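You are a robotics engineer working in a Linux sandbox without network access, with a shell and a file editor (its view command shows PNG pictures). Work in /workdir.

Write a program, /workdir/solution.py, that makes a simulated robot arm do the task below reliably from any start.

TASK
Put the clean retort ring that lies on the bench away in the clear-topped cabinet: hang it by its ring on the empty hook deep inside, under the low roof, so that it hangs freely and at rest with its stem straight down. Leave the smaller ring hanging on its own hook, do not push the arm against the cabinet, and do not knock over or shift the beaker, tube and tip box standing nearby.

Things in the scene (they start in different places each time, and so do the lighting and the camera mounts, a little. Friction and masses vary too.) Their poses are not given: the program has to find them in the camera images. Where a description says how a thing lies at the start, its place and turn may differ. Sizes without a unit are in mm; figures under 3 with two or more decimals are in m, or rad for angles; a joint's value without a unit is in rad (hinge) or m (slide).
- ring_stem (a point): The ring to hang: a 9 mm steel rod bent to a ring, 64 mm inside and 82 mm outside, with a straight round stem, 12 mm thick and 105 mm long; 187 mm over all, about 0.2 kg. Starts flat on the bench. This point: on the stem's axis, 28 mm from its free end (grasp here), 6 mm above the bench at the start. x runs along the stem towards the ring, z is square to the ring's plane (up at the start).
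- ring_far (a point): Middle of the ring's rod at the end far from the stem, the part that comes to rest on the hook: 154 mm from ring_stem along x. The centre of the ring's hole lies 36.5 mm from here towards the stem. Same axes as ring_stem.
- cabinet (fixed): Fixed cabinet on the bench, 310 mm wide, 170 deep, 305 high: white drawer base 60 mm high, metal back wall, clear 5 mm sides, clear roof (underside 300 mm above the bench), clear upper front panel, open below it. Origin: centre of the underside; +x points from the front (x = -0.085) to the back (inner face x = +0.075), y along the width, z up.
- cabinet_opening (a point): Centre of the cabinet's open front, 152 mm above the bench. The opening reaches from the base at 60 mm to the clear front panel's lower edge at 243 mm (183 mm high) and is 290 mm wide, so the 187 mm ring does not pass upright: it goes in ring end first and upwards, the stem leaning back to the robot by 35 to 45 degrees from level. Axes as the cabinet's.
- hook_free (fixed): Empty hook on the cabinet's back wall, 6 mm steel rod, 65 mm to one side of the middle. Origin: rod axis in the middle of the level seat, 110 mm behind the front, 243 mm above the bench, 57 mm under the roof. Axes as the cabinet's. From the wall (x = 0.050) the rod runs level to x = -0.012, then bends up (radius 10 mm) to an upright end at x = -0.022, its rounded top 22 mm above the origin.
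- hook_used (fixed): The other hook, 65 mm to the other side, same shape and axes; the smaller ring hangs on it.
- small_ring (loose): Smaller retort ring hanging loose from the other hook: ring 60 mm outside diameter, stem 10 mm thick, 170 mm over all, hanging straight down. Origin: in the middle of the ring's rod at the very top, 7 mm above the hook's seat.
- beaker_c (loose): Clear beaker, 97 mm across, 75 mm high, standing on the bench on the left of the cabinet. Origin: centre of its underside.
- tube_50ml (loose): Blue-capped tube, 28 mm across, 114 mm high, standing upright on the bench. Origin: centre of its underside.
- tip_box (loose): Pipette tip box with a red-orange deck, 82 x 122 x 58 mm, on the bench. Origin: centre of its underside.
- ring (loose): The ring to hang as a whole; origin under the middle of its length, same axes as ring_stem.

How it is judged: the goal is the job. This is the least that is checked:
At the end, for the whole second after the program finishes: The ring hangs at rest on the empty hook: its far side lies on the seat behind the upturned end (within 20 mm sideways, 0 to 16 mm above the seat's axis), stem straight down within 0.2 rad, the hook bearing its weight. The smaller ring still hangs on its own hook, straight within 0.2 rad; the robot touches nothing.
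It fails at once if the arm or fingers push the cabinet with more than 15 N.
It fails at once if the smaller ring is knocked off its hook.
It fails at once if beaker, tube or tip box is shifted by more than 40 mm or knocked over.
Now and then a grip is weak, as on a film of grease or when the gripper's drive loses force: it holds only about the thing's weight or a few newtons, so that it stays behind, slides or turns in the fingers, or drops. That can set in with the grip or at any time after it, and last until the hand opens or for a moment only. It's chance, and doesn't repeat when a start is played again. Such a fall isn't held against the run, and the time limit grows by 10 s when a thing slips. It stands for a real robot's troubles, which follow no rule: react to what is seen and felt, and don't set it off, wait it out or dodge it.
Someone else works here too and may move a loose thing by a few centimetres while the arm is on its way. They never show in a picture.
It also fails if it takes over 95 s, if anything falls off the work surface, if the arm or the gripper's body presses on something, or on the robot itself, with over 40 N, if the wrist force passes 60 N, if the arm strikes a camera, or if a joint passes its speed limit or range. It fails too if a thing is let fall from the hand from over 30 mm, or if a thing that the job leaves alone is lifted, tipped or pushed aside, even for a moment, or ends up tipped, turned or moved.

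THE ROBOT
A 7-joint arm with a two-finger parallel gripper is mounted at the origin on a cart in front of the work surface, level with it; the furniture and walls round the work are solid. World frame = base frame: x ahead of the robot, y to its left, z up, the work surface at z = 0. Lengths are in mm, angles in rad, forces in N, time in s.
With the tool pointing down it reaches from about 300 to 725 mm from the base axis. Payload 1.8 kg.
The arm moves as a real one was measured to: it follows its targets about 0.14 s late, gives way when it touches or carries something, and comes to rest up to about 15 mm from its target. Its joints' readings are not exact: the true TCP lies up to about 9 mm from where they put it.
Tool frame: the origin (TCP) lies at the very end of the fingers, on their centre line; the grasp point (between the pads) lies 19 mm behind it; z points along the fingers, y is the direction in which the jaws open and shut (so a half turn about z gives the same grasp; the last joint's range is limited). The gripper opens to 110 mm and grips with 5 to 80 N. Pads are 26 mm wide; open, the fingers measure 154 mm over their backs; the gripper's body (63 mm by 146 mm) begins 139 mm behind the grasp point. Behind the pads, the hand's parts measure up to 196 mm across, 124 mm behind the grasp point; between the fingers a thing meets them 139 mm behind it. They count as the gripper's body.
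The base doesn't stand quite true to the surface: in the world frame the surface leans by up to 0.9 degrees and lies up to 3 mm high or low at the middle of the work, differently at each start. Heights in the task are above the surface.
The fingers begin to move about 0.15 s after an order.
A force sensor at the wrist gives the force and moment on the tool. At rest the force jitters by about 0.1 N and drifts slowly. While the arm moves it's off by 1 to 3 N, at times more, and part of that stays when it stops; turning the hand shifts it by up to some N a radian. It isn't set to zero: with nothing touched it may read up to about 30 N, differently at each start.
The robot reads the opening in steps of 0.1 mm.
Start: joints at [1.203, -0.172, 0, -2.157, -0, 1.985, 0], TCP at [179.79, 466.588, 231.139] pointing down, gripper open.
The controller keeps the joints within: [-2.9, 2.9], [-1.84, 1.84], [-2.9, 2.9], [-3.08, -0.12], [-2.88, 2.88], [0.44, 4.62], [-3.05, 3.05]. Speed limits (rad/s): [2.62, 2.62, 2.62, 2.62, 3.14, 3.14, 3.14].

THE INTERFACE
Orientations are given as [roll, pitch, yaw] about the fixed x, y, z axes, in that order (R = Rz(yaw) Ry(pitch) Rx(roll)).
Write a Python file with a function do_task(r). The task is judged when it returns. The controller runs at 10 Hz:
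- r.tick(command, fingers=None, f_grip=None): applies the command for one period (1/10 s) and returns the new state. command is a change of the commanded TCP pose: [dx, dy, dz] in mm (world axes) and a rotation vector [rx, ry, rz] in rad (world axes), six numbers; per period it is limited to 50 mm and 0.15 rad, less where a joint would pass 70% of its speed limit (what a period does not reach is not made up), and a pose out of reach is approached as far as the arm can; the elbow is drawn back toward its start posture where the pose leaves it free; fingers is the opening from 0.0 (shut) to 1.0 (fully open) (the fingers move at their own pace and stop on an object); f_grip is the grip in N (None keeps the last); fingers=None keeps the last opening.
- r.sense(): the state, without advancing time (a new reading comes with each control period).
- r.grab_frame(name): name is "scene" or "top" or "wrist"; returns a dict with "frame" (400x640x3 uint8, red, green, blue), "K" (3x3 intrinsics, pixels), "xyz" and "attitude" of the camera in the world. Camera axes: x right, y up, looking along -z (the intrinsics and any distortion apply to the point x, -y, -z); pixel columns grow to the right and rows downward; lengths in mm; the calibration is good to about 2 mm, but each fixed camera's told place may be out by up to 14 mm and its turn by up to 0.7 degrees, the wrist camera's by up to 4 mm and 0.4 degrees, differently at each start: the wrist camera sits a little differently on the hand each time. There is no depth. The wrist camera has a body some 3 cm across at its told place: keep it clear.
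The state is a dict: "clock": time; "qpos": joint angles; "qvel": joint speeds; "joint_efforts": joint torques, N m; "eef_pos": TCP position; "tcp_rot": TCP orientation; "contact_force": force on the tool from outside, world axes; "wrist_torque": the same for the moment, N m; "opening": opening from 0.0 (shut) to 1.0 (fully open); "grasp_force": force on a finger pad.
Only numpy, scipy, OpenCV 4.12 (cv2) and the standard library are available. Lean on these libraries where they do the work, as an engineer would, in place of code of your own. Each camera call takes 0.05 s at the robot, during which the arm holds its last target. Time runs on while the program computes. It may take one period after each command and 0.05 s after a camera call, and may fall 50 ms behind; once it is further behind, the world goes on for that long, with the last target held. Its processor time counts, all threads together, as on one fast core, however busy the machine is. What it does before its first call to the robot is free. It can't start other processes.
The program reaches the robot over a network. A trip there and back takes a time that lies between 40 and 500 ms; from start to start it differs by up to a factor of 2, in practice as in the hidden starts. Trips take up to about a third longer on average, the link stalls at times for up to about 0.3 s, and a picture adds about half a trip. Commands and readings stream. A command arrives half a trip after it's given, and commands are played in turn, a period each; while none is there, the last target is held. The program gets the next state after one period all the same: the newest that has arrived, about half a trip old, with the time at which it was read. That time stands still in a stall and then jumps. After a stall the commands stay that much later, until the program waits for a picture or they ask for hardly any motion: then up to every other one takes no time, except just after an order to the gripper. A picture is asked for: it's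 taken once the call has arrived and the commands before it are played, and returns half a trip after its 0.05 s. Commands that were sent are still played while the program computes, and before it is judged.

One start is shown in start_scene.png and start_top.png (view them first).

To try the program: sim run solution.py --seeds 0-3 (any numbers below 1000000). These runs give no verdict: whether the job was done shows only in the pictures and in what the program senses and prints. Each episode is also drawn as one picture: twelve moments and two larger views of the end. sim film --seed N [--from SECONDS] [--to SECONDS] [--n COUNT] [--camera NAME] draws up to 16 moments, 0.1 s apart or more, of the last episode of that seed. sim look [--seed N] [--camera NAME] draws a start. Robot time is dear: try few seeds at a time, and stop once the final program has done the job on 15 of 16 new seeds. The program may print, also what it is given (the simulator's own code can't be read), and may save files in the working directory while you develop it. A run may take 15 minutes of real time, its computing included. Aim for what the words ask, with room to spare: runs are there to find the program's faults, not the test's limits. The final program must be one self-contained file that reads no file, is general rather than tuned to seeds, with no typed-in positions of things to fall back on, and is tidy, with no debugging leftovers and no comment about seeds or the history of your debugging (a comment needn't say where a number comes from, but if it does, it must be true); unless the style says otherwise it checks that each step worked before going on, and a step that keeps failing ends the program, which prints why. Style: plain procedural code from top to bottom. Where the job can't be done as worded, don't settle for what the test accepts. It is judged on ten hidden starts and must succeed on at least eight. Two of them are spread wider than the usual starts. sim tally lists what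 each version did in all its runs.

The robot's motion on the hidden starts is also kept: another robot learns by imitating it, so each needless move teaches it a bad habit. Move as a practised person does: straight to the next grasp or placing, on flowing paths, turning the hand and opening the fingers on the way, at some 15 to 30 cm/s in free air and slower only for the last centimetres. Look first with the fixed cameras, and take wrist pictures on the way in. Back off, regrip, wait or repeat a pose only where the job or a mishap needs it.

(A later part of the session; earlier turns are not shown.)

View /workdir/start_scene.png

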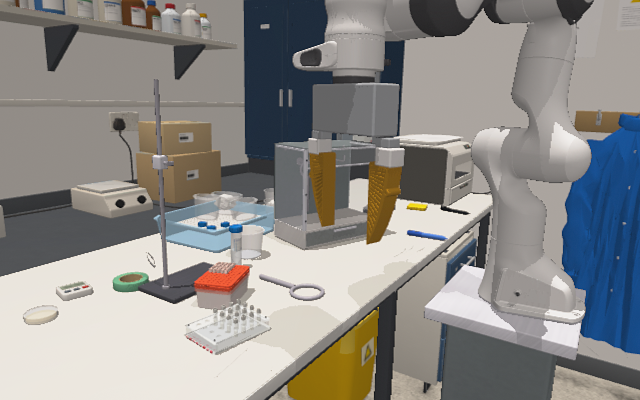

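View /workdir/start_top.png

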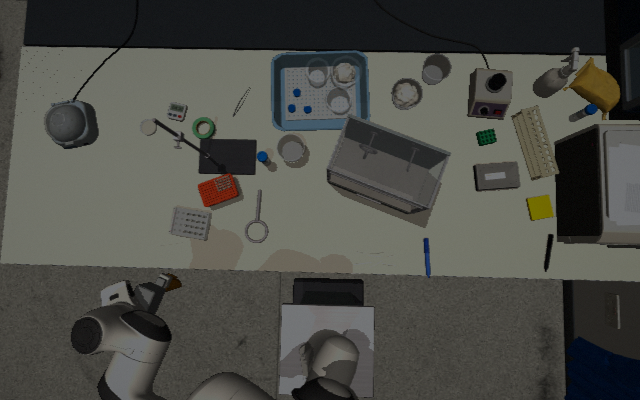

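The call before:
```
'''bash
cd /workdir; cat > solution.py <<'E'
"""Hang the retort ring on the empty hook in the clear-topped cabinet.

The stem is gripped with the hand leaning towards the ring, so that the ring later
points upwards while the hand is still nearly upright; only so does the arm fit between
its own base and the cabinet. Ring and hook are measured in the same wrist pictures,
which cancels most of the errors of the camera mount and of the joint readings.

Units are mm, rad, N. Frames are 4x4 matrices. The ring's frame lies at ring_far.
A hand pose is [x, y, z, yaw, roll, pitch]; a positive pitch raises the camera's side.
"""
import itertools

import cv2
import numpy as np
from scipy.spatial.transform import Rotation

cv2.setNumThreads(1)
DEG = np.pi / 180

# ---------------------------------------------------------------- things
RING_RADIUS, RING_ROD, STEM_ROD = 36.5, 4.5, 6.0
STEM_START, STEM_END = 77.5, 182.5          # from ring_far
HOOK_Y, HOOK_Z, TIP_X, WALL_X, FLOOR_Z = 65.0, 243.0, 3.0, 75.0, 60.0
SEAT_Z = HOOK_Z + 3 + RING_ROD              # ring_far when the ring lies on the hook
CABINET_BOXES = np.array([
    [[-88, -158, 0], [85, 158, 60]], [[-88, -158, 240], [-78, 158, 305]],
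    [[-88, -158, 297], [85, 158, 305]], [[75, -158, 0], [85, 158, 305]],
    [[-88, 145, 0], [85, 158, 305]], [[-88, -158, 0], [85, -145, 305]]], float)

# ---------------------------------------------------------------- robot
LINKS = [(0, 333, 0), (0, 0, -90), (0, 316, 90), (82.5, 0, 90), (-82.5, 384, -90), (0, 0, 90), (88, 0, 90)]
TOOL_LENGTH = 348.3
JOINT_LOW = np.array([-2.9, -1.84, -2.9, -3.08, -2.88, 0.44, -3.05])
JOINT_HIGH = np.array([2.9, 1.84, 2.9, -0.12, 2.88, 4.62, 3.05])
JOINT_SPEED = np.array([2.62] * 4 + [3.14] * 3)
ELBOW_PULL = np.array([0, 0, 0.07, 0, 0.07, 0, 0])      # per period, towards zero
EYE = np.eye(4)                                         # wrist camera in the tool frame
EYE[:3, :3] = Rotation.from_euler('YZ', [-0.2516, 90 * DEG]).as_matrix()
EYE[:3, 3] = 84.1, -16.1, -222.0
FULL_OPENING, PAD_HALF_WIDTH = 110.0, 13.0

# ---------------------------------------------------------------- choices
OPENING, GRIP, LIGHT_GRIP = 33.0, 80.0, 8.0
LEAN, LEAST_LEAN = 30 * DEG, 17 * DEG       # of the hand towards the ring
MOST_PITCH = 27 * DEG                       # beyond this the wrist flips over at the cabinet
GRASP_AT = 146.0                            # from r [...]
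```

View /workdir/m0.png

```text
0 [0.67 0.14 0.13] [ 557.54 -249.76   -2.52   -0.37   -0.     -0.01] -1 [0.81 0.82] 0.03 0.07 0.11
1 [0.81 0.13 0.13] [ 583.67 -178.47   -3.87   -0.04   -0.      0.  ] -1 [0.88 0.86] 0.01 0.05 0.10
2 [0.73 0.18 0.18] [ 578.62 -223.2    -5.77   -0.06    0.     -0.01] 1 [0.66 0.76] 0.00 0.06 0.09
3 [0.66 0.18 0.1 ] [ 571.99 -219.95   -7.55   -0.17    0.     -0.  ] -1 [0.7  0.77] 0.00 0.05 0.10
4 [0.49 0.14 0.13] [ 529.38 -224.3    -4.53   -0.19   -0.      0.01] 1 [0.76 0.77] 0.00 0.05 0.09
5 [0.51 0.22 0.16] [ 600.86 -240.93   -1.15   -0.31   -0.     -0.01] -1 [0.68 0.68] 0.00 0.05 0.09
6 [0.38 0.2  0.16] [ 584.89 -229.18   -8.38   -0.26    0.     -0.01] 1 [0.71 0.72] 0.00 0.05 0.10
7 [0.81 0.18 0.15] [ 558.67 -224.88   -4.42   -0.28    0.     -0.  ] -1 [0.81 0.82] 0.00 0.04 0.10
8 [0.48 0.16 0.13] [ 590.6  -127.27  -11.5    -0.08    0.      0.  ] 1 [0.56 0.65] 0.00 0.05 0.10
9 [0.68 0.15 0.14] [ 561.23 -271.42   -5.4    -0.33    0.      0.01] 1 [0.63 0.69] 0.00 0.05 0.10
10 [0.83 0.19 0.15] [ 603.19 -211.6    -4.21   -0.3     0.     -0.  ] -1 [0.67 0.66] 0.00 0.05 0.10
11 [0.59 0.19 0.16] [ 526.76 -245.54   -2.63   -0.36    0.      0.  ] 1 [0.73 0.76] 0.00 0.05 0.11
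12 [0.72 0.17 0.14] [ 549.32 -248.14   -0.61   -0.35    0.     -0.  ] 1 [0.59 0.58] 0.00 0.05 0.10
13 [0.52 0.14 0.1 ] [ 579.07 -260.78    1.04   -0.21   -0.      0.  ] -1 [0.77 0.78] 0.00 0.04 0.10
14 [0.7  0.22 0.15] [ 597.17 -198.44   -5.37   -0.07   -0.     -0.  ] -1 [0.72 0.75] 0.00 0.05 0.09
15 [0.3  0.17 0.14] [587.76 -98.32  -2.22  -0.35  -0.     0.01] 1 [0.7  0.71] 0.01 0.05 0.10
16 [0.52 0.16 0.15] [ 572.81 -204.65   -6.16   -0.26    0.     -0.  ] -1 [0.58 0.66] 0.00 0.05 0.09
17 [0.56 0.14 0.14] [ 554.   -278.52   -0.94   -0.23   -0.      0.  ] 1 [0.76 0.83] 0.00 0.05 0.09
18 [0.8  0.19 0.17] [ 596.19 -231.11   -3.21   -0.33    0.     -0.01] 1 [0.56 0.61] 0.00 0.05 0.09
19 [0.69 0.16 0.14] [ 589.39 -195.45   -5.23   -0.32    0.     -0.01] 1 [0.62 0.64] 0.00 0.05 0.09
20 [0.8  0.15 0.13] [ 550.15 -202.17    4.08   -0.11   -0.      0.  ] 1 [0.73 0.7 ] 0.00 0.05 0.10
21 [0.82 0.2  0.18] [ 527.14 -154.61   -8.49   -0.18    0.     -0.01] -1 [0.58 0.63] 0.00 0.05 0.09
22 [0.5  0.16 0.14] [ 525.66 -235.12   -3.85   -0.16    0.     -0.01] 1 [0.64 0.7 ] 0.01 0.05 0.10
23 [0.59 0.16 0.13] [582.7  -87.8   -7.54  -0.36  -0.    -0.01] -1 [0.62 0.7 ] 0.00 0.05 0.09
24 [0.39 0.16 0.13] [ 591.86 -270.31   -2.25   -0.2    -0.      0.  ] -1 [0.77 0.77] 0.00 0.04 0.09
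25 [0.35 0.15 0.12] [ 604.12 -245.56   -8.15   -0.27    0.      0.01] -1 [0.58 0.6 ] 0.01 0.05 0.09
26 [0.77 0.15 0.13] [ 600.58 -212.57    2.84   -0.13   -0.     -0.01] 1 [0.68 0.7 ] 0.00 0.05 0.09
27 [0.67 0.22 0.18] [ 581.75 -246.65    0.73   -0.21    0.      0.  ] 1 [0.67 0.63] 0.00 0.05 0.09
28 [0.59 0.18 0.11] [523.5  -71.57  -8.26  -0.33   0.     0.  ] -1 [0.73 0.79] 0.00 0.04 0.09
29 [0.8  0.2  0.12] [ 552.63 -108.16   -5.19   -0.19   -0.     -0.01] -1 [0.67 0.71] 0.00 0.05 0.10
30 [0.56 0.16 0.13] [ 571.28 -263.35   -6.52   -0.19    0.     -0.01] 1 [0.62 0.7 ] 0.00 0.05 0.10
31 [0.65 0.17 0.13] [ 589.62 -226.31   -8.09   -0.22    0.      0.01] -1 [0.72 0.69] 0.00 0.05 0.09
32 [0.44 0.13 0.11] [ 585.5  -114.37   -7.81   -0.26   -0.     -0.01] 1 [0.57 0.68] 0.00 0.05 0.09
33 [0.46 0.16 0.11] [ 536.4  -193.02   -6.44   -0.28   -0.     -0.01] -1 [0.65 0.68] 0.01 0.05 0.09
34 [0.54 0.15 0.12] [ 602.02 -282.2    -4.75   -0.18    0.      0.  ] 1 [0.76 0.8 ] 0.00 0.05 0.09
35 [0.72 0.21 0.14] [ 571.97 -256.39   -6.53   -0.34    0.     -0.01] -1 [0.81 0.79] 0.01 0.05 0.09
36 [0.53 0.16 0.15] [ 585.46 -177.04  -10.     -0.25    0.      0.  ] -1 [0.66 0.72] 0.00 0.05 0.09
37 [0.57 0.1  0.1 ] [ 508.23 -266.39   -6.67   -0.21    0.     -0.01] 1 [0.62 0.74] 0.00 0.04 0.09
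38 [0.59 0.17 0.13] [ 511.36 -199.83    3.45   -0.16   -0.      0.01] 1 [0.73 0.7 ] 0.00 0.05 0.09
39 [0.57 0.17 0.12] [ 574.61 -252.85   -4.7    -0.25   -0.     -0.  ] 1 [0.78 0.77] 0.01 0.05 0.09
40 [0.74 0.17 0.14] [ 567.44 -281.84   -6.23   -0.37    0.      0.01] 1 [0.69 0.72] 0.00 0.05 0.10
41 [0.56 0.18 0.14] [ 542.41 -238.     -6.31   -0.08    0.      0.  ] -1 [0.69 0.72] 0.01 0.05 0.10
42 [0.61 0.17 0.17] [ 523.54 -278.8    -5.13   -0.17    0.     -0.  ] -1 [0.71 0.75] 0.00 0.05 0.10
43 [0.58 0.21 0.13] [ 595.31 -289.17   -4.5    -0.06    0.      0.  ] -1 [0.71 0.71] 0.01 0.05 0.09
44 [0.56 0.2  0.15] [ 574.99 -302.75   -4.86   -0.04    0.     -0.01] -1 [0.74 0.77] 0.00 0.06 0.09
45 [0.57 0.18 0.17] [ 553.56 -159.     -9.28   -0.19    0.     -0.01] -1 [0.57 0.67] 0.01 0.05 0.09
46 [0.48 0.16 0.14] [ 565.77 -277.62   -4.37   -0.15   -0.     -0.01] -1 [0.68 0.77] 0.00 0.05 0.10
47 [0.66 0.14 0.13] [ 616.77 -169.04    0.78   -0.3    -0.     -0.  ] -1 [0.75 0.8 ] 0.00 0.04 0.09
48 [0.69 0.14 0.13] [ 565.21 -188.9    -0.56   -0.12   -0.     -0.  ] 1 [0.63 0.68] 0.00 0.05 0.09
49 [0.72 0.16 0.14] [ 590.19 -137.95  -10.59   -0.19    0.      0.  ] -1 [0.66 0.72] 0.00 0.05 0.10
50 [0.63 0.15 0.14] [ 585.   -118.78   -8.72   -0.05    0.     -0.  ] -1 [0.65 0.63] 0.00 0.05 0.10
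51 [0.54 0.15 0.13] [ 574.87 -117.68   -7.99   -0.32    0.     -0.01] 1 [0.63 0.7 ] 0.00 0.05 0.10
52 [0.5  0.15 0.14] [ 593.62 -226.88   -0.39   -0.36   -0.     -0.  ] -1 [0.75 0.71] 0.00 0.06 0.10
53 [0.75 0.17 0.14] [ 555.54 -279.19   -1.71   -0.08   -0.     -0.01] 1 [0.73 0.78] 0.00 0.05 0.09
54 [0.66 0.14 0.14] [ 599.23 -177.08   -3.04   -0.05    0.      0.01] 1 [0.62 0.63] 0.00 0.05 0.10
55 [0.58 0.12 0.12] [537.57 -90.41 -10.77  -0.27   0.    -0.  ] 1 [0.7  0.74] 0.00 0.05 0.09
56 [0.56 0.17 0.13] [ 591.3  -207.79   -1.93   -0.1     0.     -0.  ] -1 [0.65 0.65] 0.00 0.04 0.09
57 [0.76 0.17 0.14] [ 539.78 -213.19   -1.18   -0.26   -0.     -0.01] 1 [0.7  0.68] 0.00 0.05 0.09
58 [0.54 0.14 0.12] [ 558.92 -117.13   -5.41   -0.31    0.     -0.  ] 1 [0.68 0.67] 0.00 0.05 0.09
59 [0.64 0.12 0.11] [ 547.89 -245.6    -2.9    -0.22    0.      0.01] 1 [0.62 0.62] 0.01 0.05 0.09
60 [0.54 0.14 0.13] [ 618.25 -244.95    0.78   -0.06   -0.     -0.  ] -1 [0.76 0.78] 0.01 0.05 0.09
61 [0.64 0.18 0.15] [ 606.71 -240.23   -4.66   -0.18   -0.     -0.01] -1 [0.79 0.82] 0.01 0.06 0.09
62 [0.39 0.16 0.13] [ 571.77 -253.48   -2.26   -0.28   -0.     -0.01] 1 [0.67 0.75] 0.00 0.05 0.09
63 [0.78 0.19 0.15] [ 537.66 -238.78   -1.43   -0.21    0.     -0.  ] -1 [0.6  0.65] 0.01 0.05 0.10
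64 [0.4  0.14 0.14] [ 590.4  -226.2    -6.14   -0.13   -0.     -0.01] -1 [0.66 0.74] 0.00 0.06 0.10
65 [0.63 0.19 0.12] [ 572.52 -137.6    -8.28   -0.29    0.     -0.01] 1 [0.64 0.72] 0.01 0.05 0.10
66 [0.64 0.14 0.14] [ 548.66 -123.72    2.54   -0.08   -0.     -0.  ] -1 [0.71 0.71] 0.00 0.05 0.09
67 [0.57 0.15 0.13] [ 527.   -309.49   -5.22   -0.28   -0.     -0.  ] -1 [0.72 0.76] 0.01 0.05 0.09
68 [0.59 0.18 0.12] [ 550.45 -247.11   -7.14   -0.24    0.      0.01] -1 [0.62 0.7 ] 0.00 0.05 0.09
69 [0.79 0.16 0.12] [ 578.94 -135.84   -6.46   -0.12    0.     -0.  ] -1 [0.68 0.7 ] 0.01 0.05 0.09
70 [0.66 0.14 0.13] [ 557.92 -211.87   -5.36   -0.08    0.     -0.01] -1 [0.62 0.63] 0.00 0.06 0.09
71 [0.69 0.12 0.1 ] [ 556.96 -123.45   -8.95   -0.17    0.     -0.01] 1 [0.66 0.75] 0.01 0.05 0.09
72 [0.77 0.17 0.14] [ 561.07 -199.49   -3.02   -0.33    0.     -0.  ] 1 [0.7  0.67] 0.00 0.05 0.09
73 [0.66 0.17 0.15] [ 533.55 -242.46   -8.4    -0.14    0.      0.  ] -1 [0.57 0.63] 0.01 0.06 0.10
74 [0.73 0.18 0.17] [ 582.78 -173.88   -5.03   -0.16   -0.      0.  ] 1 [0.73 0.74] 0.00 0.05 0.10
75 [0.76 0.17 0.17] [ 560.49 -171.99   -9.07   -0.15    0.      0.  ] -1 [0.67 0.68] 0.01 0.06 0.10
76 [0.54 0.16 0.15] [ 583.44 -209.13   -6.11   -0.14    0.      0.01] 1 [0.75 0.78] 0.00 0.06 0.09
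77 [0.52 0.13 0.11] [ 601.91 -114.89   -5.59   -0.25    0.      0.  ] -1 [0.66 0.63] 0.01 0.05 0.09
78 [0.82 0.16 0.16] [ 560.01 -221.63   -5.38   -0.11    0.     -0.01] -1 [0.7  0.82] 0.00 0.06 0.08
79 [0.8  0.19 0.17] [ 521.12 -166.3    -7.3    -0.38   -0.     -0.  ] -1 [0.73 0.73] 0.00 0.05 0.09
80 [0.61 0.15 0.11] [ 537.76 -100.77   -7.69   -0.27    0.     -0.  ] -1 [0.73 0.75] 0.00 0.05 0.10
81 [0.62 0.24 0.18] [ 593.33 -254.47   -1.39   -0.32   -0.      0.  ] 1 [0.73 0.72] 0.00 0.05 0.09
82 [0.49 0.18 0.17] [ 613.7  -115.27   -7.8    -0.06    0.     -0.  ] -1 [0.58 0.6 ] 0.00 0.05 0.09
83 [0.47 0.18 0.14] [ 588.56 -307.71   -0.35   -0.36   -0.      0.  ] -1 [0.82 0.81] 0.00 0.05 0.09
84 [0.78 0.2  0.18] [ 554.23 -271.57   -3.61   -0.2     0.     -0.01] -1 [0.6  0.76] 0.00 0.06 0.10
85 [0.81 0.19 0.16] [ 614.52 -260.58   -6.94   -0.21    0.     -0.01] -1 [0.72 0.78] 0.00 0.05 0.10
86 [0.77 0.21 0.13] [ 610.17 -256.17   -4.66   -0.27   -0.     -0.  ] -1 [0.84 0.79] 0.00 0.05 0.09
87 [0.44 0.17 0.13] [ 595.06 -235.43  -10.35   -0.19    0.      0.  ] -1 [0.61 0.71] 0.00 0.06 0.09
88 [0.71 0.15 0.15] [ 559.58 -190.8    -8.68   -0.32    0.     -0.02] 1 [0.62 0.71] 0.00 0.06 0.09
89 [0.81 0.17 0.16] [ 589.82 -203.24    1.89   -0.37   -0.     -0.01] -1 [0.7  0.66] 0.00 0.05 0.09
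```

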